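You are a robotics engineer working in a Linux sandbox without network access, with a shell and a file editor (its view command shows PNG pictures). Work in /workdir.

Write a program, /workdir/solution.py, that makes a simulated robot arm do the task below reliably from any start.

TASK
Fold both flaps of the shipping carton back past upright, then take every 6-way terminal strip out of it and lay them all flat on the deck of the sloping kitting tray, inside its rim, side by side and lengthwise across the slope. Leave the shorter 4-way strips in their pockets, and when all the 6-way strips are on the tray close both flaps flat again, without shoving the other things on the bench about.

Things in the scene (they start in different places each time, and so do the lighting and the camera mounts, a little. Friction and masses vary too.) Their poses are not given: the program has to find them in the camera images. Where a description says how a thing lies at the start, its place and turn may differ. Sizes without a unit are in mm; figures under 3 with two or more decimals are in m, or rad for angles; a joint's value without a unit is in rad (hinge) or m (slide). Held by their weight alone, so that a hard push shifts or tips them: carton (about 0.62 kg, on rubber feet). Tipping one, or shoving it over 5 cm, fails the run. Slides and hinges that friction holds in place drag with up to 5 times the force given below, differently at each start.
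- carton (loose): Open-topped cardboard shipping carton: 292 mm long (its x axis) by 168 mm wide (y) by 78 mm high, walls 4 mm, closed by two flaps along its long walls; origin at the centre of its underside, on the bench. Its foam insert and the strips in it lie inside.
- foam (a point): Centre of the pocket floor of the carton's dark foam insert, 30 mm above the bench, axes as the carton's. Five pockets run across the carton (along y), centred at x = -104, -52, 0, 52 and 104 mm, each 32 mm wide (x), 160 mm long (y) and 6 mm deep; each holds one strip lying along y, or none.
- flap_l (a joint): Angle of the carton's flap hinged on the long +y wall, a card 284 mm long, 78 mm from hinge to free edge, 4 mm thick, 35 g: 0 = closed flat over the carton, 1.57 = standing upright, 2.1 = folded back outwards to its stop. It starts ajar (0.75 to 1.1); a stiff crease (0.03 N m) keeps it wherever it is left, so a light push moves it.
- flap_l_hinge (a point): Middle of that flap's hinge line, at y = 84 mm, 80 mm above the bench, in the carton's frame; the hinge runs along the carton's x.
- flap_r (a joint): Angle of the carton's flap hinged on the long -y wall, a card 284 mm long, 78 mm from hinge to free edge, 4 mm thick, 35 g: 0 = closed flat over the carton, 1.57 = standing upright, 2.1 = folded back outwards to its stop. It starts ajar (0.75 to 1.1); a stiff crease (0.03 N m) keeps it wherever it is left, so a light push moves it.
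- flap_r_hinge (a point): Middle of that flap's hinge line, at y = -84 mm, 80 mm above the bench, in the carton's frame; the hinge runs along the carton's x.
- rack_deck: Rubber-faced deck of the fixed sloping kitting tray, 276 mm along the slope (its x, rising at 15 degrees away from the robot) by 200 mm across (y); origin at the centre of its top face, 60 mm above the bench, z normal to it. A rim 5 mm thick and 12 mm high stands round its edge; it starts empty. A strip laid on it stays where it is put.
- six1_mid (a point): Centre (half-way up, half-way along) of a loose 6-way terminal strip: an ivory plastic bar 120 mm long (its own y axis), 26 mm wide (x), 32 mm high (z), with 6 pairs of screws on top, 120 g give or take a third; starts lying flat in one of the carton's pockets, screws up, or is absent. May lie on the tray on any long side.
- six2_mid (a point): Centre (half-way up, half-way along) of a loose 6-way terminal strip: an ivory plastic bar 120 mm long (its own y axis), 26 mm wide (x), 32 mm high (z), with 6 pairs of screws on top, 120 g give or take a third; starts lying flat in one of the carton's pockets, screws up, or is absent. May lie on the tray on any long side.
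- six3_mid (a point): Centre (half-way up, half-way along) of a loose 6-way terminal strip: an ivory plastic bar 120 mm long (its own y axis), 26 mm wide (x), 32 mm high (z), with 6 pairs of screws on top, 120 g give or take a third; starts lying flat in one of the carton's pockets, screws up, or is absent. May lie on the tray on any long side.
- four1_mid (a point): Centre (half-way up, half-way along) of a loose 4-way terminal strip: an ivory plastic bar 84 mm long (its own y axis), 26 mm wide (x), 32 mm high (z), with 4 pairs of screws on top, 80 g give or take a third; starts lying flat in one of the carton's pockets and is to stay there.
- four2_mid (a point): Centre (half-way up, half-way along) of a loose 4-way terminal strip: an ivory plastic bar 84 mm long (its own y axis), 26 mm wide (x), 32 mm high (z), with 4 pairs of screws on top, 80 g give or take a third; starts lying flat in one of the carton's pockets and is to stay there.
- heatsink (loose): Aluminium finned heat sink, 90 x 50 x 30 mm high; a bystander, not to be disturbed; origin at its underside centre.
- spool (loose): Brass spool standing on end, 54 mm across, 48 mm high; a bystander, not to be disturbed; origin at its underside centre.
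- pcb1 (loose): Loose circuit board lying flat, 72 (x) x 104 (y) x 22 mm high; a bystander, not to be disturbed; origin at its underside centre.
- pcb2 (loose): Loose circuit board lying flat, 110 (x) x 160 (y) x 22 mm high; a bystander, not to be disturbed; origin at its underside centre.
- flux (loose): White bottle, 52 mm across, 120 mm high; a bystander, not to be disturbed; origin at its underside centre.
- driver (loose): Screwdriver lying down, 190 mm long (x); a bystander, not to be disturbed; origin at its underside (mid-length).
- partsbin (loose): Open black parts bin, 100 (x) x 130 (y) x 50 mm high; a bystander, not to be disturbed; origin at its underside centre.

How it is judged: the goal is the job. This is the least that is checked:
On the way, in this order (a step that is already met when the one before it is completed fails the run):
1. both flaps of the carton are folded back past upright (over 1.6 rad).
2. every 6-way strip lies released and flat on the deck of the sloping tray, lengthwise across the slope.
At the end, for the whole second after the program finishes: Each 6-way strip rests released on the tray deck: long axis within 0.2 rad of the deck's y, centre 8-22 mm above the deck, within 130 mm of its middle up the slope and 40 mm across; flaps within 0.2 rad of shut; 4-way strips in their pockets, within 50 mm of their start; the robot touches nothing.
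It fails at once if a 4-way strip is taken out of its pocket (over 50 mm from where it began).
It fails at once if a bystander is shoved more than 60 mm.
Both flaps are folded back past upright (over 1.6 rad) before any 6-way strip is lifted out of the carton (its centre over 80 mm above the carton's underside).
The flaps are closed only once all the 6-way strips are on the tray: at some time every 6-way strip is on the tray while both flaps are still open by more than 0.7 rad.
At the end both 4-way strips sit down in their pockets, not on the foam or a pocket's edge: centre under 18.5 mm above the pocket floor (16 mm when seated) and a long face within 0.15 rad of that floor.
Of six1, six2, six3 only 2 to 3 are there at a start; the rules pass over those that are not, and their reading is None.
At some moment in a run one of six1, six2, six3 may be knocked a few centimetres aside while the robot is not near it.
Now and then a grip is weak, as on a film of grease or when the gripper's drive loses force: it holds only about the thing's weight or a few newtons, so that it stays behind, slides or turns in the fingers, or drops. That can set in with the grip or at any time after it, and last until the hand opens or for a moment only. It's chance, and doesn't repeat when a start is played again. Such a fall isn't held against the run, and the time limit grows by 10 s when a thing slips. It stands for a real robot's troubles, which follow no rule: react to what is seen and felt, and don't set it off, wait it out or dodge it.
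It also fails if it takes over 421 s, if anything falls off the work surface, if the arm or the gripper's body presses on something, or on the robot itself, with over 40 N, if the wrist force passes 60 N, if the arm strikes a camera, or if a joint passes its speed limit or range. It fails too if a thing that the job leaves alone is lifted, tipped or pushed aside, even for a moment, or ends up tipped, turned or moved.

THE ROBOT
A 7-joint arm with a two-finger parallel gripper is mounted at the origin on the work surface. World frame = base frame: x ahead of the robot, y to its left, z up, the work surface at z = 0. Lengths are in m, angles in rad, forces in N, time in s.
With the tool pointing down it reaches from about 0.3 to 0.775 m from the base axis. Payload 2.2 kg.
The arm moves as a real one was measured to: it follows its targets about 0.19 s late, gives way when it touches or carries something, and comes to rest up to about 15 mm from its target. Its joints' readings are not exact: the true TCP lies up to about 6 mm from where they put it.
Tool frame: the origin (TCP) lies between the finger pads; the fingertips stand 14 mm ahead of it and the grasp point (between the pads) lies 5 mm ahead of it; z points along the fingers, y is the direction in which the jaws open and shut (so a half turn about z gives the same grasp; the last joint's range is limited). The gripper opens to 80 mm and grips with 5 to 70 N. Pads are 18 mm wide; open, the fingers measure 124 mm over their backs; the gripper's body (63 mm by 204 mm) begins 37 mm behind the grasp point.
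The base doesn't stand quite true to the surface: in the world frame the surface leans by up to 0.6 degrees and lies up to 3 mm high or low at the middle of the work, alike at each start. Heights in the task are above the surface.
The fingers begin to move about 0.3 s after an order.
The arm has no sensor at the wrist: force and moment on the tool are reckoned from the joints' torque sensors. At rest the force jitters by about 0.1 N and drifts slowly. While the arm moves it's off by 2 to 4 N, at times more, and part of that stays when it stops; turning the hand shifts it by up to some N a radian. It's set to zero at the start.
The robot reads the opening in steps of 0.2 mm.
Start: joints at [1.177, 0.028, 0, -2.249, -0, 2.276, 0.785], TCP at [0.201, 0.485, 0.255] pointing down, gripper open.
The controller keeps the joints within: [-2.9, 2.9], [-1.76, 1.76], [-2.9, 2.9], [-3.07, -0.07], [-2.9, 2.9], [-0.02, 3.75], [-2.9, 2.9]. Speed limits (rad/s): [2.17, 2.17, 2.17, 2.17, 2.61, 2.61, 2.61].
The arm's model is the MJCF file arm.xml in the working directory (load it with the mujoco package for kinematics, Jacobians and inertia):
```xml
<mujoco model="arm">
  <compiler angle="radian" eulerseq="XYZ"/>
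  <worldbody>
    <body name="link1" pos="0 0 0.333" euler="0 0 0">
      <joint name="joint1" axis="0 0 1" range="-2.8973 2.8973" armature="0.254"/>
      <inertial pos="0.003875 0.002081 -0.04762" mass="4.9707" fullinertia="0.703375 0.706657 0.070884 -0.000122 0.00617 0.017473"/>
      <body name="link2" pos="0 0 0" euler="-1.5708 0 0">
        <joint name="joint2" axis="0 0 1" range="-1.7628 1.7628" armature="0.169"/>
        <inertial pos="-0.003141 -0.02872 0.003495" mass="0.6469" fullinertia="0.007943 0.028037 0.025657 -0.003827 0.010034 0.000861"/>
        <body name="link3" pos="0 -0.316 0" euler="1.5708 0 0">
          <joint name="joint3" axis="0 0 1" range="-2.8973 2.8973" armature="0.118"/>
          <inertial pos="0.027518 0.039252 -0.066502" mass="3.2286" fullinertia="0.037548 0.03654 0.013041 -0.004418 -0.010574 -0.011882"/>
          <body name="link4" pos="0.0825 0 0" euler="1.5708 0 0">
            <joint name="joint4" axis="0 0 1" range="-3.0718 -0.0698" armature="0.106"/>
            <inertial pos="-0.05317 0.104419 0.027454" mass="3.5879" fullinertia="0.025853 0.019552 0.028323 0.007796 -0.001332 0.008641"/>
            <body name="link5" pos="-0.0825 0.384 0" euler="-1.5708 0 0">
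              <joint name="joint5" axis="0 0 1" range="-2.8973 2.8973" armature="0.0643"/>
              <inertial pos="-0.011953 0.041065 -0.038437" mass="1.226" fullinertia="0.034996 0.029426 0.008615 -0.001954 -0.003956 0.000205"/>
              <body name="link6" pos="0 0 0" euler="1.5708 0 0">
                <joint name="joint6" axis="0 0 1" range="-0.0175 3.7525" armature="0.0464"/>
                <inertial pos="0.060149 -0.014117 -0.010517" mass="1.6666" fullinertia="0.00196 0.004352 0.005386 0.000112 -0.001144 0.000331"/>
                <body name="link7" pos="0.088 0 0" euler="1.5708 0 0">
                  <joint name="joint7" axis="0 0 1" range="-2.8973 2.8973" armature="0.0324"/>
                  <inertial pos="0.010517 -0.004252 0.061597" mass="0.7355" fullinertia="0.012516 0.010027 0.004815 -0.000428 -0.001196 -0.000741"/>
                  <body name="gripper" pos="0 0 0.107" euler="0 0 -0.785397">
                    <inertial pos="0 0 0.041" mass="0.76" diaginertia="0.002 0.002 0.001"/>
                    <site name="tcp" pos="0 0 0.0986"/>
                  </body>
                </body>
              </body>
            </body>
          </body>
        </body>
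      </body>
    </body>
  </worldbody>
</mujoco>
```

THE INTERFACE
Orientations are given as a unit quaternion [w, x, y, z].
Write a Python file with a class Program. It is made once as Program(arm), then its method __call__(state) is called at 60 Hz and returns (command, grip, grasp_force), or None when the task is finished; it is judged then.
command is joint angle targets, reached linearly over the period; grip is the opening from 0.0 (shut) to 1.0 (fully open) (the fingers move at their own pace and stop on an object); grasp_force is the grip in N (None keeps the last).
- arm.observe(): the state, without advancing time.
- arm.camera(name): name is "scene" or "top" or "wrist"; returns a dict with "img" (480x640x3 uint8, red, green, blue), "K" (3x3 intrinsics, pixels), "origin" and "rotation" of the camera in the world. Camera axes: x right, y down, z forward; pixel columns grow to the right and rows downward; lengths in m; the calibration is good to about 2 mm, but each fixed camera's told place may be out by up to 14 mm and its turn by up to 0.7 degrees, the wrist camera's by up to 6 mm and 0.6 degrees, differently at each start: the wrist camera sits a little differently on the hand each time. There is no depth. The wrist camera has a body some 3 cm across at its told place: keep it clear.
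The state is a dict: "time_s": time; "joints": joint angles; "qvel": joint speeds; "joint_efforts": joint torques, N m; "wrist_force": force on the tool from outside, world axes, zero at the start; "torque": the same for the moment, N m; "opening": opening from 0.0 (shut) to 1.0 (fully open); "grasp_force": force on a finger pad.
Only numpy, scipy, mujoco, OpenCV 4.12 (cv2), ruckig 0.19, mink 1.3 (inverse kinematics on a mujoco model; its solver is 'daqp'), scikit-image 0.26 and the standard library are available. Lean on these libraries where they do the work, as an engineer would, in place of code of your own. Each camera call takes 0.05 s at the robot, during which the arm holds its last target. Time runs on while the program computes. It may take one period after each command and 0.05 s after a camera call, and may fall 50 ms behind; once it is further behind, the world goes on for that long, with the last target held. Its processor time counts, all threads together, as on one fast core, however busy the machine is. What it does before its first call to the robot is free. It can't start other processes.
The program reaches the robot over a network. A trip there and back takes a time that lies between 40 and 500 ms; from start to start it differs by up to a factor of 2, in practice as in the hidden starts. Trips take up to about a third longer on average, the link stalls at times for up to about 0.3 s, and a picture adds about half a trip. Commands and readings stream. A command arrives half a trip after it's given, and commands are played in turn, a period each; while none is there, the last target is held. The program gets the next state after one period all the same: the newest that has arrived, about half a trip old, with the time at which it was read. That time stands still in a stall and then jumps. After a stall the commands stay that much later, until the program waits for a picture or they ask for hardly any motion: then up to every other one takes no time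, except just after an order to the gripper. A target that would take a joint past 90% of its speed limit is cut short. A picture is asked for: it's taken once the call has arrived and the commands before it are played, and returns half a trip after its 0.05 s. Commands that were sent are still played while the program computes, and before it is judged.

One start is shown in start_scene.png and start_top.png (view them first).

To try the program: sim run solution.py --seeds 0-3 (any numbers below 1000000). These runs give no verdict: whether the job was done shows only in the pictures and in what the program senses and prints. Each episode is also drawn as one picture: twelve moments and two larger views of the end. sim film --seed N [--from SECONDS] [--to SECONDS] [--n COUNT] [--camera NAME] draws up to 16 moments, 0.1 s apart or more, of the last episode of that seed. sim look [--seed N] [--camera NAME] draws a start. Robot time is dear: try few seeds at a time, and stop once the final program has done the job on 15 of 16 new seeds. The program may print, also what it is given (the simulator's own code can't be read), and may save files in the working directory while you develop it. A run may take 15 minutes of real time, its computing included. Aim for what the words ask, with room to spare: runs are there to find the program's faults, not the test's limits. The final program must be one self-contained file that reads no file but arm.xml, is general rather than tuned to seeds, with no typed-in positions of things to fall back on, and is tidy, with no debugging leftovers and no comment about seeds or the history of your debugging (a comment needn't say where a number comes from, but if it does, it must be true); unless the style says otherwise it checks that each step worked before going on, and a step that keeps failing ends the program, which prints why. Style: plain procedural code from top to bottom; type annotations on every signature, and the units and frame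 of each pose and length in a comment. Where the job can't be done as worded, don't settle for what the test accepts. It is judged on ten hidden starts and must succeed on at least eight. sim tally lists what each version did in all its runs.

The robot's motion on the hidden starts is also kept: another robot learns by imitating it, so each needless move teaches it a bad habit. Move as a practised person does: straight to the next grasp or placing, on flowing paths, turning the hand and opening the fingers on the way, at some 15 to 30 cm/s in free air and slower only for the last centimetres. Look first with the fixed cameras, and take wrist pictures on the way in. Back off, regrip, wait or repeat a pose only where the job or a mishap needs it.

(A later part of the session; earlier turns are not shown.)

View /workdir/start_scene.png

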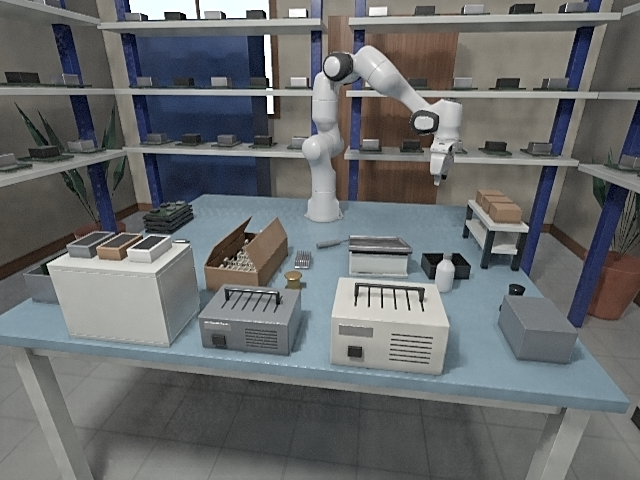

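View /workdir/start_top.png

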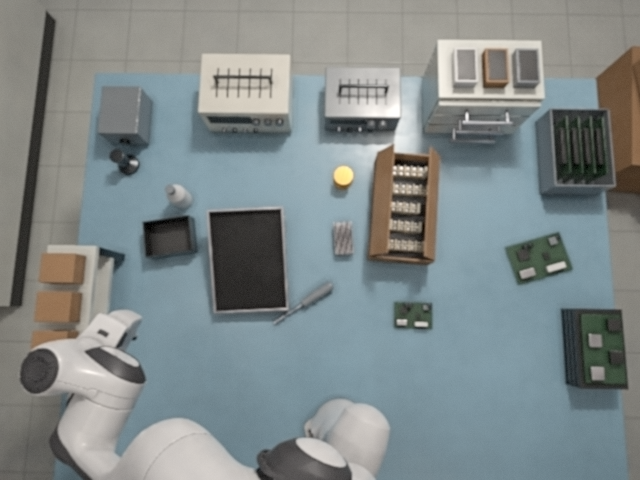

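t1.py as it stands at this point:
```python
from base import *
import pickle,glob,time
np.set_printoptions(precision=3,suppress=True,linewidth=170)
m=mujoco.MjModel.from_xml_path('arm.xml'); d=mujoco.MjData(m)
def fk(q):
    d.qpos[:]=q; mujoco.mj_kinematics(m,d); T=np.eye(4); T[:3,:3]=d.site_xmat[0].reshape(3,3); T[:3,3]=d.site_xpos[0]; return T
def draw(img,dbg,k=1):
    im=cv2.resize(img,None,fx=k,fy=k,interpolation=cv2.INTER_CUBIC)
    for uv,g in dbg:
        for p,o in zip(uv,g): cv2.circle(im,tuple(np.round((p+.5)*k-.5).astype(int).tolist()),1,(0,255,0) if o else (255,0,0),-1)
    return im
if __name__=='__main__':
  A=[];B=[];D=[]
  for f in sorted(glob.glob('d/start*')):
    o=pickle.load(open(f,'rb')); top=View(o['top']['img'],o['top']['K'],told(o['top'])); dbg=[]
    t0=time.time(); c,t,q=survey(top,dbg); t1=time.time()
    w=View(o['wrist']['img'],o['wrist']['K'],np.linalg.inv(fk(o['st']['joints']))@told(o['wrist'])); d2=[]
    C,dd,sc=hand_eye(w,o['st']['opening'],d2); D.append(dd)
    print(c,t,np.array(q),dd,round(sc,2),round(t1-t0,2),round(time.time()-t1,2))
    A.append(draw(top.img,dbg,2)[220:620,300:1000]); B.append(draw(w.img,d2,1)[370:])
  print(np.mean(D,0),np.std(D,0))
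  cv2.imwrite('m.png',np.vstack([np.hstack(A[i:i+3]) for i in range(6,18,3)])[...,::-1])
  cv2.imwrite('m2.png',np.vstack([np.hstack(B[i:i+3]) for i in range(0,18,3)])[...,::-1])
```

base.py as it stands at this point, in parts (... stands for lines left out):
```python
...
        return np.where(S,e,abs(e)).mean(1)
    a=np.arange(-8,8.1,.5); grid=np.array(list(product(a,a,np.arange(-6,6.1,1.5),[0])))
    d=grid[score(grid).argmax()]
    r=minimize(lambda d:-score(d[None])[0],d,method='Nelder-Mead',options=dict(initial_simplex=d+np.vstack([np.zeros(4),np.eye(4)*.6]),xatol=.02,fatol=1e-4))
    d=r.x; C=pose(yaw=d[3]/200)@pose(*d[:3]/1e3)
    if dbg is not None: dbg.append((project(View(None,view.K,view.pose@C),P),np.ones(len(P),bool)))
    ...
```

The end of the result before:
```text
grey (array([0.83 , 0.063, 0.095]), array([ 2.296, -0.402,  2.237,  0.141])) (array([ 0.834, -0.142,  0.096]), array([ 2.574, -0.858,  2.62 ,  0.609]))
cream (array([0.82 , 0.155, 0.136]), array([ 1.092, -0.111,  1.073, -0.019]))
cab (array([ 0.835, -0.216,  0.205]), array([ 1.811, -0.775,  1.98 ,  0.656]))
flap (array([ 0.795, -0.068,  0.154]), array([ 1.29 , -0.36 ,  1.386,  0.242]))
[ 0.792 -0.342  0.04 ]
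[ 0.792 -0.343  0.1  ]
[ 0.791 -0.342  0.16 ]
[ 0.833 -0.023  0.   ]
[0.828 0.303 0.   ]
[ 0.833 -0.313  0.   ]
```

```bash
cd /workdir; cat > solution.py <<'E'
"""Open the carton, lay its 6-way terminal strips on the kitting tray and close it again.

Lengths are in m, angles in rad, forces in N and times in s. A pose is a 4x4 matrix, in the
world (= robot base) frame unless its comment names another. The steps that move the robot are
generators: each value they yield is the command for one control period.
"""
from collections.abc import Callable, Generator
from dataclasses import dataclass, field
from itertools import product
from typing import Any

import cv2
import mink
import mujoco
import numpy as np
from scipy.ndimage import map_coordinates
from scipy.optimize import minimize
from scipy.spatial.transform import Rotation

Array = np.ndarray
Box = tuple[Array, Array]  # pose of the centre, half sizes (m) along its own axes
Waypoint = tuple[Array, float]  # tool pose in the world, speed (m/s) on the way there
Command = tuple[Array, float, float]  # joint targets (rad), opening (0..1), grip (N)
Step = Generator[Command, None, Any]

# The things, in m, each in its own frame.
POCKET_FLOOR = 0.030  # above the carton's underside
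HINGE_Y, HINGE_Z = 0.084, 0.080  # flap hinges in the carton frame (y is mirrored)
FLAP_WIDTH, CARD = 0.078, 0.004  # hinge to free edge; thickness of flaps and walls
FLAP_STOP = 2.1  # rad
SIX_WAY, FOUR_WAY = 0.120, 0.084  # strip lengths (y)
STRIP_WIDTH, STRIP_HEIGHT = 0.026, 0.032  # x and z, screws up
DECK_HEIGHT, SLOPE = 0.060, np.radians(15)  # deck centre above the bench; rad

# The hand, in m in the tool frame.
STROKE = 0.080
TIP = 0.014  # fingertips along z
PAD = 0.009  # half a pad's width along x
# Edges on the camera's side of the +y finger, measured in wrist pictures: the two ends (y is
# counted from the pad's face), the direction across the edge, and whether that side is brighter.
FINGER_EDGES = [
    ((0.0097, 0.0093, 0.0077), (0.0097, 0.0089, -0.0063), (0, 1, 0), True),
    ((0.0097, 0.0081, -0.0063), (0.0007, 0.0086, -0.0063), (0, 1, 0), True),
    ((0.0097, 0.0010, 0.0077), (0.0097, 0.0090, 0.0077), (0, 0, 1), False),
    ((0.0097, 0.0145, 0.0077), (0.0097, 0.0142, -0.0063), (0, 1, 0), False),
]

# A model of how the arm follows its targets: springs and dampers in the joints and at the
# flange (SI units), and joint friction (N m) with the part of it that is the same both ways.
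JOINT_SPRING = np.diag([40.0, 30, 50, 25, 35, 25, 10])
JOINT_DAMPER = np.diag([4.0, 6, 5, 5, 3, 2, 1])
FLANGE_SPRING = np.diag([750.0, 750, 750, 15, 15, 15])
FLANGE_DAMPER = np.diag([37.0, 37, 37, 2, 2, 2])
FRICTION = np.array([0.77, 1.17, 0.72, 0.95, 0.12, 0.57, 0.29])
FRICTION_BIAS = np.array([0, -1.7, 0, 1.4, 0, 0.27, 0])

# How the job is done.
PERIOD = 1 / 60  # s
FAST, PUSH, SLOW = 0.27, 0.13, 0.07  # m/s: free air, moving a flap, the last centimetres
TURN_RATE = 1.2  # rad/s
TRAVEL_Z = 0.21  # m, TCP height in the world at which a held strip clears the open flaps
GRIP = 40.0  # N
BUMP = 16.0  # N, a change of wrist force that means the hand has run into something
READY = 0.036  # m, gap between the pads on the way to a strip
SLOT_PITCH = 0.052  # m, between strips along the deck's x
TRIES = 3


class Failure(Exception):
    """A step that keeps failing; the message says why."""


@dataclass
class View:
    """A picture and where it was taken from."""
    img: Array
    K: Array  # intrinsics, pixels
    pose: Array  # the camera in the world
    hand: list[Box] = field(default_factory=list)  # what blocks the picture, in the world


@dataclass
class Strip:
    """A terminal strip as seen."""
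    pose: Array  # centre in the world, y along the strip, z out of its upper face
    size: Array  # m along those axes


@dataclass
class Scene:
    """What is known of the things on the bench."""
    carton: Array  # x, y, z (m, world) and yaw of its underside, then the +y and -y flap angles
    tray: Array  # x, y, z (m, world) and yaw of the deck's centre
    strips: list[Strip] = field(default_factory=list)  # those in the latest picture


@dataclass
class Robot:
    """The arm's latest state, its calibration and the motion last commanded."""
    arm: Any
    plan: mink.Configuration  # where the arm is meant to be
    probe: mink.Configuration  # scratch model for forward kinematics
    tasks: list[mink.Task]
    state: dict[str, Any] = field(default_factory=dict)
    gap: float = STROKE  # m, ordered between the pads
    mount: Array = field(default_factory=lambda: np.eye(4))  # wrist camera in the tool frame
    offsets: Array = field(default_factory=lambda: np.zeros(7))  # rad, true minus read angles
    speed: Array = field(default_factory=lambda: np.zeros(7))  # rad/s, planned
    sliding: Array = field(default_factory=lambda: np.zeros(7))  # -1..1, way each joint last ran
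    lead: Array = field(default_factory=lambda: np.zeros(7))  # rad, target minus plan


# ---------------------------------------------------------------- geometry

def pose(x: float = 0, y: float = 0, z: float = 0,
         yaw: float = 0, pitch: float = 0, roll: float = 0) -> Array:
    """A shift (m) followed by turns (rad) about the new z, y and x."""
    quat, out = np.empty(4), np.eye(4)
    mujoco.mju_euler2Quat(quat, np.array([yaw, pitch, roll], float), "zyx")
    matrix = np.empty(9)
    mujoco.mju_quat2Mat(matrix, quat)
    out[:3, :3], out[:3, 3] = matrix.reshape(3, 3), (x, y, z)
    return out


def hand_down(x: float, y: float, z: float) -> Array:
    """Tool pose at (x, y, z) m in a thing's frame: pointing down, jaws along x, camera at +y."""
    return pose(x, y, z, np.pi / 2, 0, np.pi)


def apply(frame: Array, points: Array) -> Array:
    """Points (m) given in a frame, in that frame's parent."""
    return points @ frame[:3, :3].T + frame[:3, 3]


def local(frame: Array, points: Array) -> Array:
    """Points (m) given in a frame's parent, in that frame."""
    return (points - frame[:3, 3]) @ frame[:3, :3]


def box(centre: Array, *size: float) -> Box:
    """A box from its pose and full sizes (m)."""
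    return centre, np.array(size) / 2


def carton_boxes(carton: Array) -> list[Box]:
    """The walls and flaps in the frame of the carton's pose; carton[6:] may add pitch and roll."""
    base = pose(*carton[:4], *carton[6:])
    boxes = []
    for side, angle in zip((1, -1), carton[4:6]):
        hinge = base @ pose(0, side * HINGE_Y, HINGE_Z, roll=-side * angle)
        boxes += [box(base @ pose(side * 0.144, 0, 0.04), CARD, 0.168, 0.076),
                  box(base @ pose(0, side * 0.082, 0.04), 0.292, CARD, 0.076),
                  box(hinge @ pose(y=-side * FLAP_WIDTH / 2), 0.284, FLAP_WIDTH, CARD)]
    return boxes


def foam_box(carton: Array) -> Box:
    """The foam up to its pocket floors, in the world."""
    return box(pose(*carton[:4]) @ pose(z=POCKET_FLOOR / 2), 0.284, 0.160, POCKET_FLOOR)


def deck_pose(tray: Array) -> Array:
    """The deck's frame in the world."""
    return pose(*tray, -SLOPE)


def tray_boxes(tray: Array) -> list[Box]:
    """The tray below its deck and the four sides of its rim, in the world."""
    deck = deck_pose(tray)
    boxes = [box(deck @ pose(z=-0.05), 0.276, 0.2, 0.1)]
    for side in (1, -1):
        boxes += [box(deck @ pose(side * 0.1355, 0, 0.006), 0.005, 0.2, 0.012),
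                  box(deck @ pose(0, side * 0.0975, 0.006), 0.276, 0.005, 0.012)]
    return boxes


def hand_boxes(robot: Robot, gap: float) -> list[Box]:
    """Fingers, body and camera in the tool frame, drawn out backwards along the way in."""
    boxes = [box(pose(z=-0.132), 0.063, 0.204, 0.2),
             box(robot.mount, 0.032, 0.032, 0.032),
             box(pose(*robot.mount[:3, 3]) @ pose(z=-0.1), 0.032, 0.032, 0.2)]
    for side, (thick, end) in product((1, -1), ((0.015, TIP), (0.019, -0.008), (0.022, -0.016))):
        boxes.append(box(pose(0, side * (gap + thick) / 2, end - 0.025), 2 * PAD, thick, 0.05))
    return boxes


def clearances(tools: Array, parts: list[Box], obstacles: list[Box]) -> Array:
    """For each tool pose and each part (tool frame), a lower bound on its room (m)."""
    mine = tools[:, None, None] @ np.array([centre for centre, _ in parts])[:, None]
    theirs = np.array([centre for centre, _ in obstacles])
    my_half = np.array([half for _, half in parts])[:, None, :, None]
    their_half = np.array([half for _, half in obstacles])[:, :, None]
    between = (theirs - mine)[..., :3, 3:]
    my_axes, their_axes = mine[..., :3, :3].swapaxes(-1, -2), theirs[..., :3, :3].swapaxes(-1, -2)
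    overlap = abs(my_axes @ theirs[..., :3, :3])
    on_mine = abs(my_axes @ between) - my_half - overlap @ their_half
    on_theirs = abs(their_axes @ between) - their_half - overlap.swapaxes(-1, -2) @ my_half
    return np.maximum(on_mine, on_theirs).max((-1, -2)).min(-1)


def support(scene: Scene, points: Array) -> tuple[Array, Array]:
    """Height (m, world) of the bench, pocket floor or deck under points; which are over the deck."""
    in_carton = (abs(local(pose(*scene.carton[:4]), points)[..., :2]) < (0.146, 0.084)).all(-1)
    on_plan = local(pose(*scene.tray), points)
    on_deck = (abs(on_plan[..., :2]) < (0.138 * np.cos(SLOPE), 0.1)).all(-1)
    return np.where(on_deck, scene.tray[2] + on_plan[..., 0] * np.tan(SLOPE),
                    scene.carton[2] + POCKET_FLOOR * in_carton), on_deck


def is_laid(scene: Scene, strip: Strip) -> bool:
    """Whether a strip lies flat on the deck, inside the rim and across the slope."""
    on_deck = np.linalg.inv(deck_pose(scene.tray)) @ strip.pose
    x, y, z = on_deck[:3, 3]  # m, deck frame
    return abs(x) < 0.12 and abs(y) < 0.036 and z < 0.023 and abs(on_deck[1, 1]) > np.cos(0.13)


def unlaid(scene: Scene) -> list[Strip]:
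    """The 6-way strips in the latest picture that still have to be laid."""
    return [s for s in scene.strips if s.size[1] == SIX_WAY and not is_laid(scene, s)]


# ---------------------------------------------------------------- vision

def project(view: View, points: Array) -> Array:
    """Pixels (column, row) of world points (m)."""
    scaled = local(view.pose, points) @ view.K.T
    return scaled[..., :2] / np.maximum(scaled[..., 2:], 1e-3)


def sample(image: Array, pixels: Array) -> Array:
    """An image's values at fractional pixels."""
    return map_coordinates(image, [pixels[..., 1], pixels[..., 0]], order=1, mode="nearest")


def in_picture(pixels: Array) -> Array:
    """Which pixels lie inside the picture."""
    return ((pixels > 4) & (pixels < (635, 475))).all(-1)


def depths(view: View, pixels: Array, boxes: list[Box]) -> Array:
    """Depth (m, camera z) at which each pixel's ray meets each box; inf where it misses."""
    rays = view.pose[:3, :3] @ np.linalg.inv(view.K) @ np.c_[pixels, np.ones(len(pixels))].T
    out = np.full((len(boxes), len(pixels)), np.inf)
    for i, (centre, half) in enumerate(boxes):
        eye, run = local(centre, view.pose[:3, 3]), centre[:3, :3].T @ rays + 1e-12
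        low, high = (-half - eye)[:, None] / run, (half - eye)[:, None] / run
        near, far = np.minimum(low, high).max(0), np.maximum(low, high).min(0)
        out[i] = np.where((near < far) & (near > 0), near, np.inf)
    return out


def colours(view: View) -> tuple[Array, ...]:
    """Red, green and blue, smoothed and kept above zero."""
    return cv2.split(cv2.GaussianBlur(view.img.astype(np.float32), (0, 0), 0.8) + 4)


def cardboard(view: View) -> Array:
    """How much each pixel looks like cardboard, 0..1."""
    r, g, b = colours(view)
    redness = np.log(r / g)
    return np.clip((redness - 0.09) / 0.08, 0, 1) * (np.log(g / b) < redness + 0.2)


def ivory(view: View) -> Array:
    """How much each pixel looks like a strip's plastic, 0..1."""
    r, g, b = colours(view)
    yellowness = (g - b - abs(r - 1.03 * g)) / (g + 20)
    return (np.clip((yellowness - 0.02) / 0.035, 0, 1) * np.clip((g - 35) / 25, 0, 1)
            * np.clip((0.16 - np.log(r / g)) / 0.05, 0, 1))


def edge_points(half: Array) -> tuple[Array, Array]:
    """Points (m, box frame) some 6 mm apart on a box's edges, and the edges' directions."""
    points, directions = [], []
    for axis, corner in product(range(3), product((-1, 1), repeat=2)):
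        count = int(half[axis] / 0.003)
        along = np.linspace(-1, 1, 2 * count + 1)[1::2, None] * np.eye(3)[axis]
        points.append((np.insert(corner, axis, 0) + along) * half)
        directions.append(np.tile(np.eye(3)[axis], (count, 1)))
    return np.vstack(points), np.vstack(directions)


def fit_outline(view: View, model: Callable[[Array], list[Box]], guess: Array, spread: Array,
                passes: list[tuple[Array, float]], backdrop: list[Box]) -> tuple[Array, float]:
    """Fit a box model's silhouette to the picture; also return the share of it that was found.

    The parameters are held near guess by their spread. Each pass is an image that is high on the
    thing and drops by 1 or so at its edge, and how many pixels to search across the outline.
    """
    edges = [edge_points(half) for _, half in model(guess)]

    def outline(params: Array, slide: float = 0) -> Array:
        return np.vstack([apply(centre, points + slide * along)
                          for (centre, _), (points, along) in zip(model(params), edges)])

    params, found = guess, 0.0
    for image, reach in passes:
        pixels = project(view, outline(params))
        tangent = project(view, outline(params, 0.001)) - pixels
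        normal = tangent[:, ::-1] * (1, -1) / (np.linalg.norm(tangent, axis=1)[:, None] + 1e-9)

        # Keep the points that have the model on one side only, and are not behind the hand.
        own = model(params)
        keep = np.flatnonzero(in_picture(pixels))
        keep = keep[np.isinf(depths(view, pixels[keep], view.hand)).all(0)]
        behind, ahead = (depths(view, pixels[keep] + way * normal[keep], own + backdrop)
                         for way in (-0.7, 0.7))
        behind, ahead = (d[:len(own)].min(0) < d[len(own):].min(0, initial=1e3)
                         for d in (behind, ahead))
        normal = (normal[keep] * np.where(behind, 1, -1)[:, None])[behind != ahead]
        keep = keep[behind != ahead]
        if len(keep) < 12:
            return params, 0.0

        # Find the steepest drop along each outward normal.
        steps = np.arange(-reach - 1, reach + 1.1, 0.5)
        profile = sample(image, pixels[keep, None] + steps[:, None] * normal[:, None])
        drop, steps = profile[:, :-4] - profile[:, 4:], steps[2:-2]
        best = (drop * np.exp(-0.5 * (steps / reach) ** 2)).argmax(1)
        edge = pixels[keep] + steps[best, None] * normal
        seen = drop.max(1) > 0.12

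        def misses(trial: Array) -> Array:
            return ((project(view, outline(trial)[keep]) - edge) * normal).sum(1)

        # Reweighted Gauss-Newton, in units of the spread.
        scale, miss = max(reach / 5, 0.7), misses(params)
        slope = np.stack([misses(params + d) - miss for d in np.diag(spread) / 100], 1) * 100
        change, prior = np.zeros(len(guess)), (params - guess) / spread
        for _ in range(6):
            weight = seen / (1 + ((miss + slope @ change) / scale) ** 2) / (4 * scale) ** 2
            change = -np.linalg.solve(slope.T * weight @ slope + np.eye(len(guess)),
                                      slope.T @ (weight * miss) + prior)
        params = params + spread * change
        found = np.mean(seen & (abs(misses(params)) < 2))
    return params, found


def fit_carton(view: View, guess: Array, spread: list[float],
               reaches: tuple[int, ...]) -> tuple[Array, float]:
    """The carton's pose and flap angles (as in Scene.carton) from its cardboard outline."""
    r, g, _ = colours(view)
    mask = cv2.GaussianBlur(cardboard(view), (0, 0), 1)
    passes = [(mask, reach) for reach in reaches] + [((r - g) / 25, 3)]
    return fit_outline(view, carton_boxes, guess, np.array(spread), passes, [foam_box(guess)])


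def fit_tray(view: View, guess: Array, spread: list[float],
             reaches: tuple[int, ...]) -> tuple[Array, float]:
    """The tray's pose (as in Scene.tray) from the dark opening inside the top of its rim."""
    darkness = -np.sqrt(colours(view)[1]) / 4
    return fit_outline(view, lambda t: [box(deck_pose(t) @ pose(z=0.012), 0.266, 0.19, 1e-4)],
                       guess, np.array(spread), [(darkness, reach) for reach in reaches], [])


def plan_grid(centre: Array, half: float, cell: float) -> Array:
    """A square grid of world points (m) at z = 0, with rows along x and columns along y."""
    x, y = np.mgrid[-half:half:cell, -half:half:cell]
    return np.stack([x + centre[0], y + centre[1], np.zeros_like(x)], -1)


def best_rectangle(plan: Array, yaws: Array,
                   score: Callable[[Array], Array]) -> tuple[float, tuple[int, int], float]:
    """Turn a plan-view image to each yaw and score it; the best score, its cell and its yaw."""
    best = (-np.inf, (0, 0), 0.0)
    for yaw in yaws:
        turn = cv2.getRotationMatrix2D((len(plan) / 2, len(plan) / 2), -np.degrees(yaw), 1)
        _, value, _, at = cv2.minMaxLoc(score(cv2.warpAffine(plan, turn, plan.shape)))
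        if value > best[0]:
            column, row = np.clip(cv2.invertAffineTransform(turn) @ (*at, 1), 0, len(plan) - 1)
            best = (value, (round(row), round(column)), yaw)
    return best


def find_patch(top: View, mask: Array, height: float, size: tuple[float, float]) -> Array:
    """x, y (m, world) and yaw of the rectangle within reach that covers most of a mask."""
    cell = 0.005  # m
    grid = plan_grid(np.array([0.5, 0]), 0.6, cell) + (0, 0, height)
    in_reach = (np.hypot(grid[..., 0], grid[..., 1]) < 0.85) & (abs(grid[..., 1]) < grid[..., 0] * 1.6)
    plan = (sample(mask, project(top, grid)) * in_reach).astype(np.float32)
    window = (round(size[1] / cell) | 1, round(size[0] / cell) | 1)
    _, at, yaw = best_rectangle(plan, np.arange(-0.8, 0.8, 0.04), lambda p: cv2.blur(p, window))
    return np.r_[grid[at][:2], yaw]


def survey(top: View) -> Scene | None:
    """Carton and tray from the overhead camera, or None if either does not fit its model."""
    x, y, yaw = find_patch(top, cardboard(top), 0.1, (0.29, 0.17))
    carton, carton_found = fit_carton(top, np.array([x, y, 0, yaw, 0.93, 0.93]),
                                      [0.02, 0.02, 0.003, 0.1, 0.12, 0.12], (8, 5, 3))
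    r, g, _ = colours(top)
    dark_grey = np.clip((150 - g) / 60, 0, 1) * (abs(np.log(r / g)) < 0.12)
    x, y, yaw = find_patch(top, dark_grey, DECK_HEIGHT, (0.265, 0.2))
    tray, tray_found = fit_tray(top, np.array([x, y, DECK_HEIGHT, yaw]),
                                [0.02, 0.02, 0.001, 0.1], (8, 6, 4))
    return Scene(carton, tray) if min(carton_found, tray_found) > 0.6 else None


def fit_mount(picture: View, told: Array, gap: float) -> tuple[Array, float]:
    """The wrist camera's pose in the tool frame, from its told one and the fingers in its picture."""
    along = np.linspace(0.08, 0.92, 10)[:, None]
    sides, signed = [], []
    for side, (start, end, across, brighter) in product((1, -1), FINGER_EDGES):
        line = np.array(start) * (1 - along) + np.array(end) * along + (0, gap / 2, 0)
        sides.append([(line + way * np.array(across)) * (1, side, 1) for way in (4e-4, -4e-4)])
        signed += [brighter] * len(along)
    points = local(told, np.concatenate(sides, axis=1))  # m, told camera frame
    light = np.log(cv2.GaussianBlur(picture.img.astype(np.float32).mean(2), (0, 0), 1.2) + 8)

    def contrast(shifts: Array, twist: float) -> Array:
        """Mean contrast across the edges for camera shifts (mm) after a twist (mrad)."""
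        scaled = (local(pose(yaw=twist / 1e3), points) - shifts[:, None, None] / 1e3) @ picture.K.T
        values = sample(light, scaled[..., :2] / scaled[..., 2:])
        step = np.tanh((values[:, 0] - values[:, 1]) / 0.4)
        return np.where(signed, step, abs(step)).mean(1)

    shifts = np.mgrid[-8:8.1:0.5, -8:8.1:0.5, -7.5:6.1:1.5].reshape(3, -1).T
    first = np.r_[shifts[contrast(shifts, 0).argmax()], 0]
    simplex = first + np.vstack([np.zeros(4), np.diag([0.6, 0.6, 0.6, 3])])
    best = minimize(lambda p: -contrast(p[None, :3], p[3])[0], first, method="Nelder-Mead",
                    options={"initial_simplex": simplex, "xatol": 0.05})
    return told @ pose(yaw=best.x[3] / 1e3) @ pose(*best.x[:3] / 1e3), -best.fun


def fit_strip(view: View, mask: Array, seat: Array, length: float) -> tuple[Strip, float]:
    """Fit a strip that lies about at seat (world pose on the surface under it) to an ivory mask."""
    # Closing the mask along the strip fills in its screws and the notches between its ribs.
    ends = project(view, apply(seat, np.array([[0, -0.011, 0.02], [0, 0.011, 0.02]])))
    half = np.round((ends[1] - ends[0]) / 2).astype(int)
    middle = min(abs(half).max(), 40)
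    line = cv2.line(np.zeros((2 * middle + 1,) * 2, np.uint8),
                    (middle - half).tolist(), (middle + half).tolist(), 1)
    solid = cv2.morphologyEx((mask * 255).astype(np.uint8), cv2.MORPH_CLOSE, line)
    solid = cv2.GaussianBlur(solid.astype(np.float32) / 255, (0, 0), 1)
    passes = [(solid, max(middle * share, 3)) for share in (0.8, 0.4, 0.2)]

    upright = np.array([STRIP_WIDTH, length, STRIP_HEIGHT])
    flat = np.array([0.006, 0.008, 0.0015, 0.08, 0.01, 0.01])  # spreads, m and rad, seat frame
    askew = np.array([0.01, 0.012, 0.02, 0.1, 0.1, 0.2])
    fits = []
    for size, spread, doubt in ((upright, flat, 0), (upright[::-1], flat, 0.05),
                                (upright, askew, 0.15), (upright[::-1], askew, 0.2)):
        params, found = fit_outline(view, lambda p: [box(seat @ pose(*p), *size)],
                                    np.array([0, 0, size[2] / 2, 0, 0, 0]), spread, passes, [])
        fits.append((Strip(seat @ pose(*params), size), found - doubt))
        if found - doubt > 0.8:
            break
    return max(fits, key=lambda fit: fit[1])


def ivory_plan(view: View, scene: Scene, mask: Array, grid: Array) -> Array:
    """An ivory mask at world points (m), zero where the camera cannot see them."""
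    pixels = project(view, grid)
    plan = sample(mask, pixels) * in_picture(pixels)
    lit = plan > 0
    walls = depths(view, pixels[lit], carton_boxes(scene.carton) + tray_boxes(scene.tray)[:1])
    plan[lit] *= ((walls.min(0) > local(view.pose, grid[lit])[:, 2] - 0.015)
                  & np.isinf(depths(view, pixels[lit], view.hand)).all(0))
    return plan


def find_strips(view: View, scene: Scene, around: Array) -> list[Strip]:
    """The strips within some 0.25 m of a world point (m), in the carton, on the tray or bench."""
    cell = 0.0025  # m
    grid = plan_grid(around, 0.27, cell)
    height, on_deck = support(scene, grid)
    grid[..., 2] = height + STRIP_HEIGHT / 2
    mask = ivory(view)
    plan = cv2.morphologyEx(ivory_plan(view, scene, mask, grid), cv2.MORPH_CLOSE, np.ones((3, 3)))

    def filled(turned: Array, length: float) -> Array:
        """Ivory area (m^2) in a strip's footprint, less the gaps in it and the ivory around it."""
        cells = round(length / cell) + 3 | 1
        inner = cv2.boxFilter(turned, -1, (cells, 11), normalize=False)
        outer = cv2.boxFilter(turned, -1, (cells + 6, 17), normalize=False)
        return (inner - 0.45 * cells * 11 - 0.5 * (outer - inner)) * cell ** 2

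    strips = []
    for _ in range(7):
        # Blobs give the directions worth trying.
        outlines, _ = cv2.findContours((plan > 0.5).astype(np.uint8), cv2.RETR_EXTERNAL,
                                       cv2.CHAIN_APPROX_SIMPLE)
        blob = max(outlines, key=cv2.contourArea, default=None)
        if blob is None or cv2.contourArea(blob) * cell ** 2 < 0.0012:
            break
        region = cv2.drawContours(np.zeros_like(plan), [blob], 0, 1, -1)
        _, sides, degrees = cv2.minAreaRect(blob)
        yaws = np.arange(0, np.pi, 0.07)
        if min(sides) * cell < 0.048:
            yaws = -np.radians(degrees + 90 * (sides[0] < sides[1])) + np.array([-0.05, 0, 0.05])
        (score, at, yaw), length = max(
            (best_rectangle(plan * region, yaws, lambda p: filled(p, length)), length)
            for length in (SIX_WAY, FOUR_WAY))
        if score < 0.0003:
            plan *= 1 - region
            continue
        ground = deck_pose(scene.tray) if on_deck[at] else pose(yaw=scene.tray[3])
        seat = ground @ pose(yaw=yaw - scene.tray[3])
        seat[:3, 3] = grid[at] - seat[:3, 2] * STRIP_HEIGHT / 2
        plan[(abs(local(seat, grid)[..., :2]) < (0.018, length / 2 + 0.012)).all(-1)] = 0
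        strip, found = fit_strip(view, mask, seat, length)
        if found > 0.4:
            strips.append(strip)
    return strips


# ---------------------------------------------------------------- the arm

def tool_pose(model: mink.Configuration) -> Array:
    """The TCP's pose in the world at a configuration."""
    return model.get_transform_frame_to_world("tcp", "site").as_matrix()


def measured_pose(robot: Robot, offsets: Array) -> Array:
    """The TCP's pose in the world by the latest joint readings plus offsets (rad)."""
    robot.probe.update(robot.state["joints"] + offsets)
    return tool_pose(robot.probe)


def take_picture(robot: Robot, name: str) -> View:
    """A picture with the camera's told pose."""
    shot = robot.arm.camera(name)
    robot.state = robot.arm.observe()
    camera = pose(*shot["origin"])
    camera[:3, :3] = Rotation.from_quat(shot["rotation"], scalar_first=True).as_matrix()
    return View(shot["img"], shot["K"], camera)


def wrist_picture(robot: Robot) -> View:
    """A wrist picture with the camera's calibrated pose."""
    view = take_picture(robot, "wrist")
    tool = measured_pose(robot, robot.offsets)
    middle = robot.state["opening"] * STROKE / 2 + 0.014  # m, of a finger along the tool's y
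    view.pose = tool @ robot.mount
    view.hand = [box(tool @ pose(0, side * middle, -0.012), 0.024, 0.032, 0.046) for side in (1, -1)]
    return view


def follow(robot: Robot, tool: Array) -> Command:
    """The command that takes the TCP to the next pose (world) of its path in one period."""
    before = robot.plan.q
    robot.tasks[0].set_target(mink.SE3.from_matrix(tool))
    for _ in range(2):
        robot.plan.integrate_inplace(
            mink.solve_ik(robot.plan, robot.tasks, PERIOD, "daqp", damping=1e-4), PERIOD)
    speed = (robot.plan.q - before) / PERIOD

    # The target leads the plan by as much as the springs need to overcome inertia, damping and
    # friction, so that the arm neither trails behind nor stops short.
    model, data = robot.plan.model, robot.plan.data
    jacobian, inertial = np.zeros((6, 7)), np.zeros(7)
    mujoco.mj_forward(model, data)
    mujoco.mj_jacBody(model, data, jacobian[:3], jacobian[3:], model.body("gripper").id)
    mujoco.mj_mulM(model, data, inertial, (speed - robot.speed) / PERIOD)
    robot.speed = speed
    robot.sliding = np.clip(robot.sliding + speed * PERIOD / 0.002, -1, 1)
    torque = (inertial + (JOINT_DAMPER + jacobian.T @ FLANGE_DAMPER @ jacobian) @ speed
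              + FRICTION_BIAS + FRICTION * robot.sliding)
    lead = np.linalg.solve(JOINT_SPRING + jacobian.T @ FLANGE_SPRING @ jacobian, torque)
    robot.lead += 0.3 * (lead - robot.lead)
    target = np.clip(robot.plan.q + robot.lead - robot.offsets, *(model.jnt_range + (0.04, -0.04)).T)
    return target, robot.gap / STROKE, GRIP


def coordinates(tool: Array) -> Array:
    """x, y, z (m, world), yaw, pitch and roll of a tool pose, with no jump in the wrist's range."""
    yaw, pitch, roll = Rotation.from_matrix(tool[:3, :3]).as_euler("ZYX")
    yaw_mid = np.arctan2(tool[1, 3], tool[0, 3]) + np.pi / 4  # where the last joint is centred
    yaw = (yaw - yaw_mid + np.pi) % (2 * np.pi) + yaw_mid - np.pi
    return np.r_[tool[:3, 3], yaw, pitch, roll % (2 * np.pi)]


def move(robot: Robot, way: list[Waypoint], abort: Callable[[], bool] = lambda: False,
         end_gap: float | None = None) -> Step:
    """Move through waypoints, rounding the corners; brake and return False if abort() comes true.

    The fingers are ordered to end_gap (m) early enough to start moving as the hand arrives.
    """
    knots = np.array([coordinates(tool) for tool, _ in [(tool_pose(robot.plan), 0)] + way])
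    legs = np.diff(knots, axis=0)
    times = np.r_[0, np.cumsum(np.maximum(
        np.linalg.norm(legs[:, :3], axis=1) / [speed for _, speed in way],
        np.linalg.norm(legs[:, 3:], axis=1) / TURN_RATE))]
    window = np.hanning(31)
    clock = np.arange(-len(window) * PERIOD, times[-1] + len(window) * PERIOD, PERIOD)
    path = np.array([np.convolve(np.interp(clock, times, column), window / window.sum(), "valid")
                     for column in knots.T])
    ticks = np.arange(path.shape[1])
    tick, rate = 1.0, 1.0
    while tick < ticks[-1] and rate > 0:
        if rate < 1 or abort():
            rate -= 0.07
        elif end_gap is not None and ticks[-1] - tick < 0.2 / PERIOD:
            robot.gap = end_gap
        tick += max(rate, 0)
        yield follow(robot, pose(*(np.interp(tick, ticks, column) for column in path)))
    return rate == 1


def wait_until(robot: Robot, done: Callable[[], bool], timeout: float) -> Step:
    """Hold still until done() or for timeout (s); return done()."""
    tool = tool_pose(robot.plan)
    for _ in range(round(timeout / PERIOD)):
        if done():
            break
        yield follow(robot, tool)
    return done()


def way_to(robot: Robot, goal: Array) -> list[Waypoint]:
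    """Back out along the fingers until above everything, then go to a tool pose (world)."""
    tool = tool_pose(robot.plan)
    rise = (TRAVEL_Z - 0.01 - tool[2, 3]) / -tool[2, 2]  # m along the tool's -z
    return [(tool @ pose(z=-rise), FAST)] * int(rise > 0.01) + [(goal, FAST)]


def bump_guard(robot: Robot) -> Callable[[], bool]:
    """A test for a wrist force well beyond the present one."""
    before = robot.state["wrist_force"].copy()
    return lambda: np.linalg.norm(robot.state["wrist_force"] - before) > BUMP


def holding(robot: Robot) -> bool:
    """Whether the fingers are kept apart by about a strip's width."""
    return 0.021 < robot.state["opening"] * STROKE < 0.043


# ---------------------------------------------------------------- the job

def look_around(robot: Robot) -> Scene:
    """Find carton and tray from above, and how the wrist camera sits on the hand."""
    for _ in range(TRIES):
        scene = survey(take_picture(robot, "top"))
        if scene is not None:
            break
    else:
        raise Failure("the overhead camera does not show the carton and the tray")
    for _ in range(TRIES):
        view = take_picture(robot, "wrist")
        told = np.linalg.inv(measured_pose(robot, np.zeros(7))) @ view.pose  # tool frame
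        robot.mount, contrast = fit_mount(view, told, robot.state["opening"] * STROKE)
        if contrast > 0.3:
            return scene
    raise Failure("the wrist camera does not show the fingers")


def approach_carton(robot: Robot, scene: Scene) -> Step:
    """Measure the carton from above it, and by it the errors of the wrist joints' readings."""
    robot.gap = READY
    rough = scene.carton
    for height in (0.29, 0.33, 0.37):  # m, carton frame
        yield from move(robot, [(pose(*rough[:4]) @ hand_down(0, 0.01, height), FAST)])
        view = wrist_picture(robot)
        seen, found = fit_carton(view, np.r_[rough, 0, 0],
                                 [0.02, 0.02, 0.006, 0.05, 0.15, 0.15, 0.02, 0.02], (40, 25, 12, 6))
        if found > 0.7:
            break
    else:
        raise Failure("the wrist camera does not show the carton")

    # The carton stands level and turned as the overhead camera saw it; the rest is the wrist's.
    seen_pose = pose(*seen[:4], *seen[6:])
    error = Rotation.from_matrix((pose(yaw=rough[3]) @ np.linalg.inv(seen_pose))[:3, :3])
    robot.offsets[4:] = np.linalg.solve(robot.probe.data.xaxis[4:].T, error.as_rotvec())
    robot.plan.update(robot.plan.q + robot.offsets)
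    position = apply(measured_pose(robot, robot.offsets) @ robot.mount, local(view.pose, seen[:3]))
    scene.carton = np.r_[position, rough[3], seen[4:6]]
    scene.tray[:2] += position[:2] - rough[:2]
    scene.tray[2] = position[2] + DECK_HEIGHT


def look_at_carton(robot: Robot, scene: Scene, height: float) -> Step:
    """Measure carton and flaps from a TCP height (m, carton frame); return the picture."""
    yield from move(robot, way_to(robot, pose(*scene.carton[:4]) @ hand_down(0, 0.02, height)))
    view = wrist_picture(robot)
    fits = []
    for flaps in (scene.carton[4:], *product((2.0, 1.3, 0.6), repeat=2)):
        fits.append(fit_carton(view, np.r_[scene.carton[:4], flaps],
                               [0.005, 0.005, 0.003, 0.02, 0.2, 0.2], (30, 15, 6)))
        if fits[-1][1] > 0.75:
            break
    scene.carton, found = max(fits, key=lambda fit: fit[1])
    if found < 0.5:
        raise Failure("the carton is no longer where it was")
    return view


def flap_touch(scene: Scene, side: int, angle: float, opening: bool,
               back: float = 0, up: float = 0) -> Array:
    """Tool pose (world) at which the fingers touch a flap's inner (opening) or outer face.

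    Where the flap leans over the fingers its free edge rests on their side, and elsewhere their
    tips rest on its face. back and up (m) set the hand off from there.
    """
    face = -1 if opening else 1
    sink = 0.018  # m, fingertips below the free edge of an upright flap
    leans_over = (angle < np.pi / 2) == opening
    radius = FLAP_WIDTH if leans_over else FLAP_WIDTH - sink
    y = HINGE_Y - radius * np.cos(angle) + face * (CARD / 2 * np.sin(angle) + PAD + back)
    z = HINGE_Z + radius * np.sin(angle) + face * CARD / 2 * np.cos(angle) - sink * leans_over
    return pose(*scene.carton[:4]) @ hand_down(0, side * y, z + TIP + up)


def open_flaps(robot: Robot, scene: Scene) -> Step:
    """Push both flaps back from the inside, nearly to their stops; return a picture of the result."""
    for _ in range(TRIES):
        between = False
        for side, index in ((-1, 5), (1, 4)):
            start = scene.carton[index]
            if start > 1.9:
                continue
            way = [] if between else [(flap_touch(scene, side, start, True, 0.015, 0.055), FAST)]
            way.append((flap_touch(scene, side, start, True, 0.015, -0.004), FAST))
            way += [(flap_touch(scene, side, angle, True), PUSH)
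                    for angle in np.linspace(start, FLAP_STOP - 0.04, 14)]
            if not (yield from move(robot, way, bump_guard(robot))):
                break
            scene.carton[index], between = FLAP_STOP - 0.04, True
        view = yield from look_at_carton(robot, scene, 0.26)
        if scene.carton[4:].min() > 1.85:
            return view
    raise Failure(f"the flaps stay at {scene.carton[4:].round(2)} rad")


def count_strips(robot: Robot, scene: Scene, view: View) -> Step:
    """Find all the strips in the open carton; return how many are 6-way."""
    for attempt in range(TRIES):
        if attempt:
            view = yield from look_at_carton(robot, scene, 0.26 + 0.03 * attempt)
        scene.strips = find_strips(view, scene, scene.carton[:3])
        sixes = sum(strip.size[1] == SIX_WAY for strip in scene.strips)
        if sixes in (2, 3) and len(scene.strips) == sixes + 2:
            return sixes
    raise Failure(f"{len(scene.strips)} strips show in the carton, {sixes} of them 6-way")


def look_for_strip(robot: Robot, scene: Scene, spot: Array, height: float) -> Step:
    """Look at a world point (m) from a TCP height (m); return the nearest unlaid strip or None."""
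    on_carton = local(pose(*scene.carton[:4]), spot)
    in_carton = (abs(on_carton[:2]) < (0.146, 0.084)).all()
    over = pose(*spot[:2], 0, scene.carton[3])
    sideways = -on_carton[1] if in_carton else 0.4 * (height - TRAVEL_Z)  # m, centres the picture
    yield from move(robot, way_to(robot, over @ hand_down(0, sideways, height)))
    view = wrist_picture(robot)
    if in_carton:
        carton, found = fit_carton(view, scene.carton, [0.004, 0.004, 0.001, 0.01, 0.05, 0.05], (12, 6))
        if found > 0.7:
            scene.carton = carton
    scene.strips = find_strips(view, scene, spot)
    return min(unlaid(scene), key=lambda s: np.linalg.norm(s.pose[:2, 3] - spot[:2]), default=None)


def find_next(robot: Robot, scene: Scene, spot: Array) -> Step:
    """Get a close look at the unlaid strip expected at a world point (m), searching if need be."""
    line = [scene.carton[:3], (scene.carton[:3] + scene.tray[:3]) / 2, scene.tray[:3]]
    outwards = np.sign(scene.tray[1] - scene.carton[1]) * np.array([0, 0.2, 0])
    search = [spot, *sorted(line, key=lambda point: np.linalg.norm(point - spot)),
              line[2] + outwards, line[1] - (0.12, 0, 0), line[0] - outwards]
    for wide in [None, *search]:
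        if wide is not None:
            glimpse = yield from look_for_strip(robot, scene, wide, 0.33)
            if glimpse is None:
                continue
            spot = glimpse.pose[:3, 3]
        height = max(TRAVEL_Z, support(scene, spot)[0] + 0.17)
        strip = yield from look_for_strip(robot, scene, spot, height)
        if strip is not None:
            return strip
    raise Failure("a 6-way strip is missing and nowhere to be seen")


def plan_grasp(robot: Robot, scene: Scene, strip: Strip) -> tuple[Array, float]:
    """The tool pose (world) and finger gap (m) that take a strip deep, central and with room."""
    obstacles = (carton_boxes(scene.carton) + [foam_box(scene.carton)] + tray_boxes(scene.tray)
                 + [box(other.pose, *other.size) for other in scene.strips if other is not strip])
    # Strip frame: hand turned round or not, shifts along and across (m), fingertip depth (m), tilt.
    options = np.array(list(product((0, np.pi), (0, -0.008, 0.008, -0.02, 0.02, -0.035, 0.035),
                                    (0, -0.0015, 0.0015), (0.02, 0.013), (0, 0.15, 0.3, -0.3))))
    tools = np.array([strip.pose @ pose(across, along, strip.size[2] / 2 - depth, yaw=turn)
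                      @ hand_down(0, 0, 0) @ pose(pitch=tilt) @ pose(z=-TIP)
                      for turn, along, across, depth, tilt in options])
    now = coordinates(tool_pose(robot.plan))[3]
    yaws = np.array([coordinates(tools[0])[3], coordinates(tools[-1])[3]])[(options[:, 0] > 0) * 1]
    last_joint = np.arctan2(strip.pose[1, 3], strip.pose[0, 3]) + np.pi / 4 - yaws
    effort = (abs(yaws - now) * 3 + (abs(last_joint) > 2.6) * 1e3  # in mm of room given up
              + abs(options[:, 1:] - (0, 0, 0.02, 0)) @ (200, 500, 250, 8))
    wanted = np.array([0.008, 0.008, 0.008] + [0.004] * 6)  # m of room for body, camera, fingers
    best = []
    for play, dislike in ((0.010, 0), (0.007, 2)):
        gap = strip.size[0] + play
        lack = np.maximum(wanted - clearances(tools, hand_boxes(robot, gap), obstacles), 0)
        cost = effort + dislike + 1e3 * (lack[:, :3].max(1) + lack[:, 3:].max(1))
        best.append((cost.min(), cost.argmin(), gap))
    _, choice, gap = min(best)
    return tools[choice], gap


def grasp_strip(robot: Robot, scene: Scene, strip: Strip) -> Step:
    """Take hold of a strip; return its pose in the tool frame, or None if the hold is not firm."""
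    tool, robot.gap = plan_grasp(robot, scene, strip)
    gap = robot.gap
    way = [(tool @ pose(z=-0.04), FAST), (tool, SLOW)]
    if np.linalg.norm((tool - tool_pose(robot.plan))[:2]) > 0.3:  # line up before going down
        way.insert(0, (tool @ pose(z=(TRAVEL_Z - 0.02 - tool[2, 3]) / tool[2, 2]), FAST))
    elif strip.pose[2, 3] < 0.1:
        way.insert(0, (tool @ pose(z=-0.08), FAST))
    if (yield from move(robot, way, bump_guard(robot), end_gap=0)):
        yield from wait_until(robot, lambda: robot.state["grasp_force"] > 0.6 * GRIP, 1.5)
        if holding(robot) and robot.state["grasp_force"] > 0.6 * GRIP:
            held = np.linalg.inv(tool) @ strip.pose
            held[1, 3] = 0  # the jaws centre it
            return held if held[0, 1] > 0 else held @ pose(yaw=np.pi)
        yield from release(robot, gap)
    return None


def release(robot: Robot, gap: float) -> Step:
    """Open the fingers to a gap (m) and wait until they have let go."""
    robot.gap = gap
    if not (yield from wait_until(robot, lambda: robot.state["opening"] * STROKE > gap - 0.006, 3)):
        raise Failure("the fingers do not open")


def free_slot(view: View, scene: Scene, wanted: float) -> float:
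    """The place (m, deck x) nearest to the wanted one with room for a strip and the fingers."""
    x, y = np.mgrid[-0.13:0.13:0.002, -0.07:0.07:0.002]
    grid = apply(deck_pose(scene.tray), np.stack([x, y, np.full_like(x, STRIP_HEIGHT / 2)], -1))
    area = (ivory_plan(view, scene, ivory(view), grid) > 0.5).sum(1) * 0.002 ** 2  # m^2 by row
    places = wanted + np.arange(-0.2, 0.2, 0.004)
    return min(places[abs(places) < 0.1], key=lambda place: abs(place - wanted)
               + 1e3 * max(area[abs(x[:, 0] - place) < 0.031].sum() - 1e-4, 0))


def lay_strip(robot: Robot, scene: Scene, held: Array, slot: float) -> Step:
    """Carry a strip (pose in the tool frame) to a slot (m, deck x); False if it is lost on the way."""
    width = robot.state["opening"] * STROKE  # m across the jaws
    height = STRIP_HEIGHT if width < (STRIP_WIDTH + STRIP_HEIGHT) / 2 else STRIP_WIDTH

    def hand_at(x: float, y: float, lift: float) -> Array:
        """Tool pose (world) with the strip's underside at (x, y, lift) m in the deck frame."""
        return deck_pose(scene.tray) @ pose(x, y, lift + height / 2) @ np.linalg.inv(held)

    if not (yield from move(robot, way_to(robot, hand_at(slot, 0.012, 0.135)),
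                            lambda: not holding(robot))):
        return False
    view = wrist_picture(robot)
    if not holding(robot):
        return False
    tool = measured_pose(robot, robot.offsets)
    view.hand.append(box(tool @ held, width + 0.006, SIX_WAY + 0.01, height + 0.006))
    tray, found = fit_tray(view, scene.tray, [0.01, 0.01, 0.004, 0.02], (25, 12, 6, 3))
    if found > 0.5:
        scene.tray = tray
    slot = free_slot(view, scene, slot)

    bumped = bump_guard(robot)
    yield from move(robot, [(hand_at(slot, 0, 0.025), FAST), (hand_at(slot, 0, -0.002), SLOW)],
                    lambda: bumped() or not holding(robot), end_gap=width + 0.011)
    yield from release(robot, width + 0.011)
    return True


def look_at_tray(robot: Robot, scene: Scene) -> Step:
    """Measure the tray and the strips on it; return how many are laid as they should be."""
    yield from move(robot, way_to(robot, deck_pose(scene.tray) @ hand_down(-0.015, 0.015, 0.17)))
    view = wrist_picture(robot)
    tray, found = fit_tray(view, scene.tray, [0.004, 0.004, 0.003, 0.01], (10, 5, 3))
    if found > 0.5:
        scene.tray = tray
    scene.strips = find_strips(view, scene, scene.tray[:3])
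    return sum(is_laid(scene, strip) for strip in scene.strips)


def kit_strips(robot: Robot, scene: Scene, total: int) -> Step:
    """Move the unlaid strips to the tray until a picture shows all of them laid there."""
    hand = tool_pose(robot.plan)[:2, 3]
    queue = sorted(unlaid(scene), key=lambda s: np.linalg.norm(s.pose[:2, 3] - hand))
    spots = [strip.pose[:3, 3] for strip in queue]  # m, world: where strips are expected
    strip = queue[0] if queue and np.linalg.norm(spots[0][:2] - hand) < 0.08 else None
    for _ in range(total + 3 * TRIES):
        if not spots:
            laid = yield from look_at_tray(robot, scene)
            if laid >= total and not unlaid(scene):
                return
            spots = [s.pose[:3, 3] for s in unlaid(scene)] or [scene.tray[:3]]
        if strip is None:
            strip = yield from find_next(robot, scene, spots[0])
        spots.pop(int(np.argmin([np.linalg.norm(spot - strip.pose[:3, 3]) for spot in spots])))
        slot = SLOT_PITCH * (len(spots) - (total - 1) / 2) - 0.015  # from the top downwards
        held = yield from grasp_strip(robot, scene, strip)
        if held is None:
            print("no firm hold on the strip; trying again")
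            spots.insert(0, strip.pose[:3, 3])
        elif not (yield from lay_strip(robot, scene, held, slot)):
            print("the strip slipped out of the fingers; going back for it")
            spots.insert(0, measured_pose(robot, robot.offsets)[:3, 3])
            robot.gap = READY
        strip = None
    raise Failure("the strips keep failing to reach their places on the tray")


def close_flaps(robot: Robot, scene: Scene) -> Step:
    """Push both flaps shut from the outside, the nearer one first."""
    for _ in range(TRIES):
        hand_y = local(pose(*scene.carton[:4]), tool_pose(robot.plan)[:3, 3])[1]
        for side, index in ((1, 4), (-1, 5))[::1 if hand_y > 0 else -1]:
            if scene.carton[index] < 0.12:
                continue
            start = min(scene.carton[index] + 0.3, FLAP_STOP)
            way = way_to(robot, flap_touch(scene, side, start, False, 0.012, 0.05))
            way.append((flap_touch(scene, side, start, False, 0.012), FAST))
            way += [(flap_touch(scene, side, angle, False), PUSH)
                    for angle in np.linspace(start, 0, 22)]
            if (yield from move(robot, way, bump_guard(robot))):
                scene.carton[index] = 0
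        yield from look_at_carton(robot, scene, 0.24)
        if scene.carton[4:].max() < 0.12:
            return
    raise Failure(f"the flaps stay at {scene.carton[4:].round(2)} rad")


def job(robot: Robot) -> Step:
    """The whole task, from the first look to the closed carton."""
    robot.plan.update(robot.state["joints"])
    scene = look_around(robot)
    yield from approach_carton(robot, scene)
    view = yield from open_flaps(robot, scene)
    total = yield from count_strips(robot, scene, view)
    yield from kit_strips(robot, scene, total)
    yield from close_flaps(robot, scene)
    print(f"done: {total} strips are on the tray and the carton is closed")


class Program:
    """Runs the job, one command for each call."""

    def __init__(self, arm: Any) -> None:
        cv2.setNumThreads(1)
        model = mujoco.MjModel.from_xml_path("arm.xml")
        elbow = mink.PostureTask(model, [0, 0, 0.02, 0, 0, 0, 0])
        elbow.set_target(np.zeros(7))
        self.robot = Robot(arm, mink.Configuration(model), mink.Configuration(model),
                           [mink.FrameTask("tcp", "site", 1.0, 0.5), elbow])
        self.steps = job(self.robot)

    def __call__(self, state: dict[str, Any]) -> Command | None:
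        self.robot.state = state
        try:
            return next(self.steps, None)
        except Failure as reason:
            print(f"stopped: {reason}")
            return None
E
cat > viz.py <<'E'
import numpy as np,cv2,solution as S
from itertools import product
def wire(im,view,boxes,col):
    for T,h in boxes:
        C=np.array(list(product((-1,1),repeat=3)))*h; uv=S.project(view,S.apply(T,C))
        for i in range(8):
            for b in (1,2,4):
                if not i&b: cv2.line(im,tuple(np.clip(uv[i]*16,-1e6,1e6).astype(int).tolist()),tuple(np.clip(uv[i|b]*16,-1e6,1e6).astype(int).tolist()),col,1,cv2.LINE_AA,4)
    return im
E
cat > t8.py <<'E'
from t1 import fk,told,pickle,glob,time,np,cv2
import solution as S,viz
of=S.fit_strip
def fs(*a):
    r=of(*a); print('    fit',a[3],r[0].size,round(r[1],2),(np.linalg.inv(a[2])@r[0].pose)[:3,3]*1e3); return r
S.fit_strip=fs
A=[]
for f in sorted(glob.glob('d/ex2*')):
    log,p=pickle.load(open(f,'rb')); V=lambda c:S.View(c['img'],c['K'],told(c))
    sc=S.survey(V(p[0])); w=V(p[1]); M,_=S.fit_mount(w,np.linalg.inv(fk(p[1]['st']['joints']))@w.pose,.08); dq=np.array([0,0,0,0,.023,0,.02]); row=[]
    sc.carton[4:]=2
    for i in (3,4,5,9):
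        v=V(p[i]); T=fk(p[i]['st']['joints']+dq); v.pose=T@M
        v.hand=[S.box(T@S.pose(0,s*.032,-.012),.024,.032,.046) for s in (1,-1)]
        sc.carton,q=S.fit_carton(v,sc.carton,[.02,.02,.005,.04,.2,.2],(40,20,8)); print(i,sc.carton,q)
        t0=time.time(); st=S.find_strips(v,sc,sc.carton[:3]); print(time.time()-t0)
        for s in sorted(st,key=lambda s:s.pose[0,3]): L=np.linalg.inv(S.pose(*sc.carton[:4]))@s.pose; print(s.size[1],L[:3,3]*1e3,L[:3,1])
        if i!=4: row.append(viz.wire(v.img.copy(),v,[S.box(s.pose,*s.size) for s in st],(0,255,0)))
    A.append(np.hstack(row))
    A.append(np.hstack([np.dstack([S.ivory(V(p[i]))*255]*3).astype(np.uint8) for i in (3,5,9)]))
cv2.imwrite('m.png',np.vstack(A)[...,::-1])
E
OMP_NUM_THREADS=1 python t8.py
```

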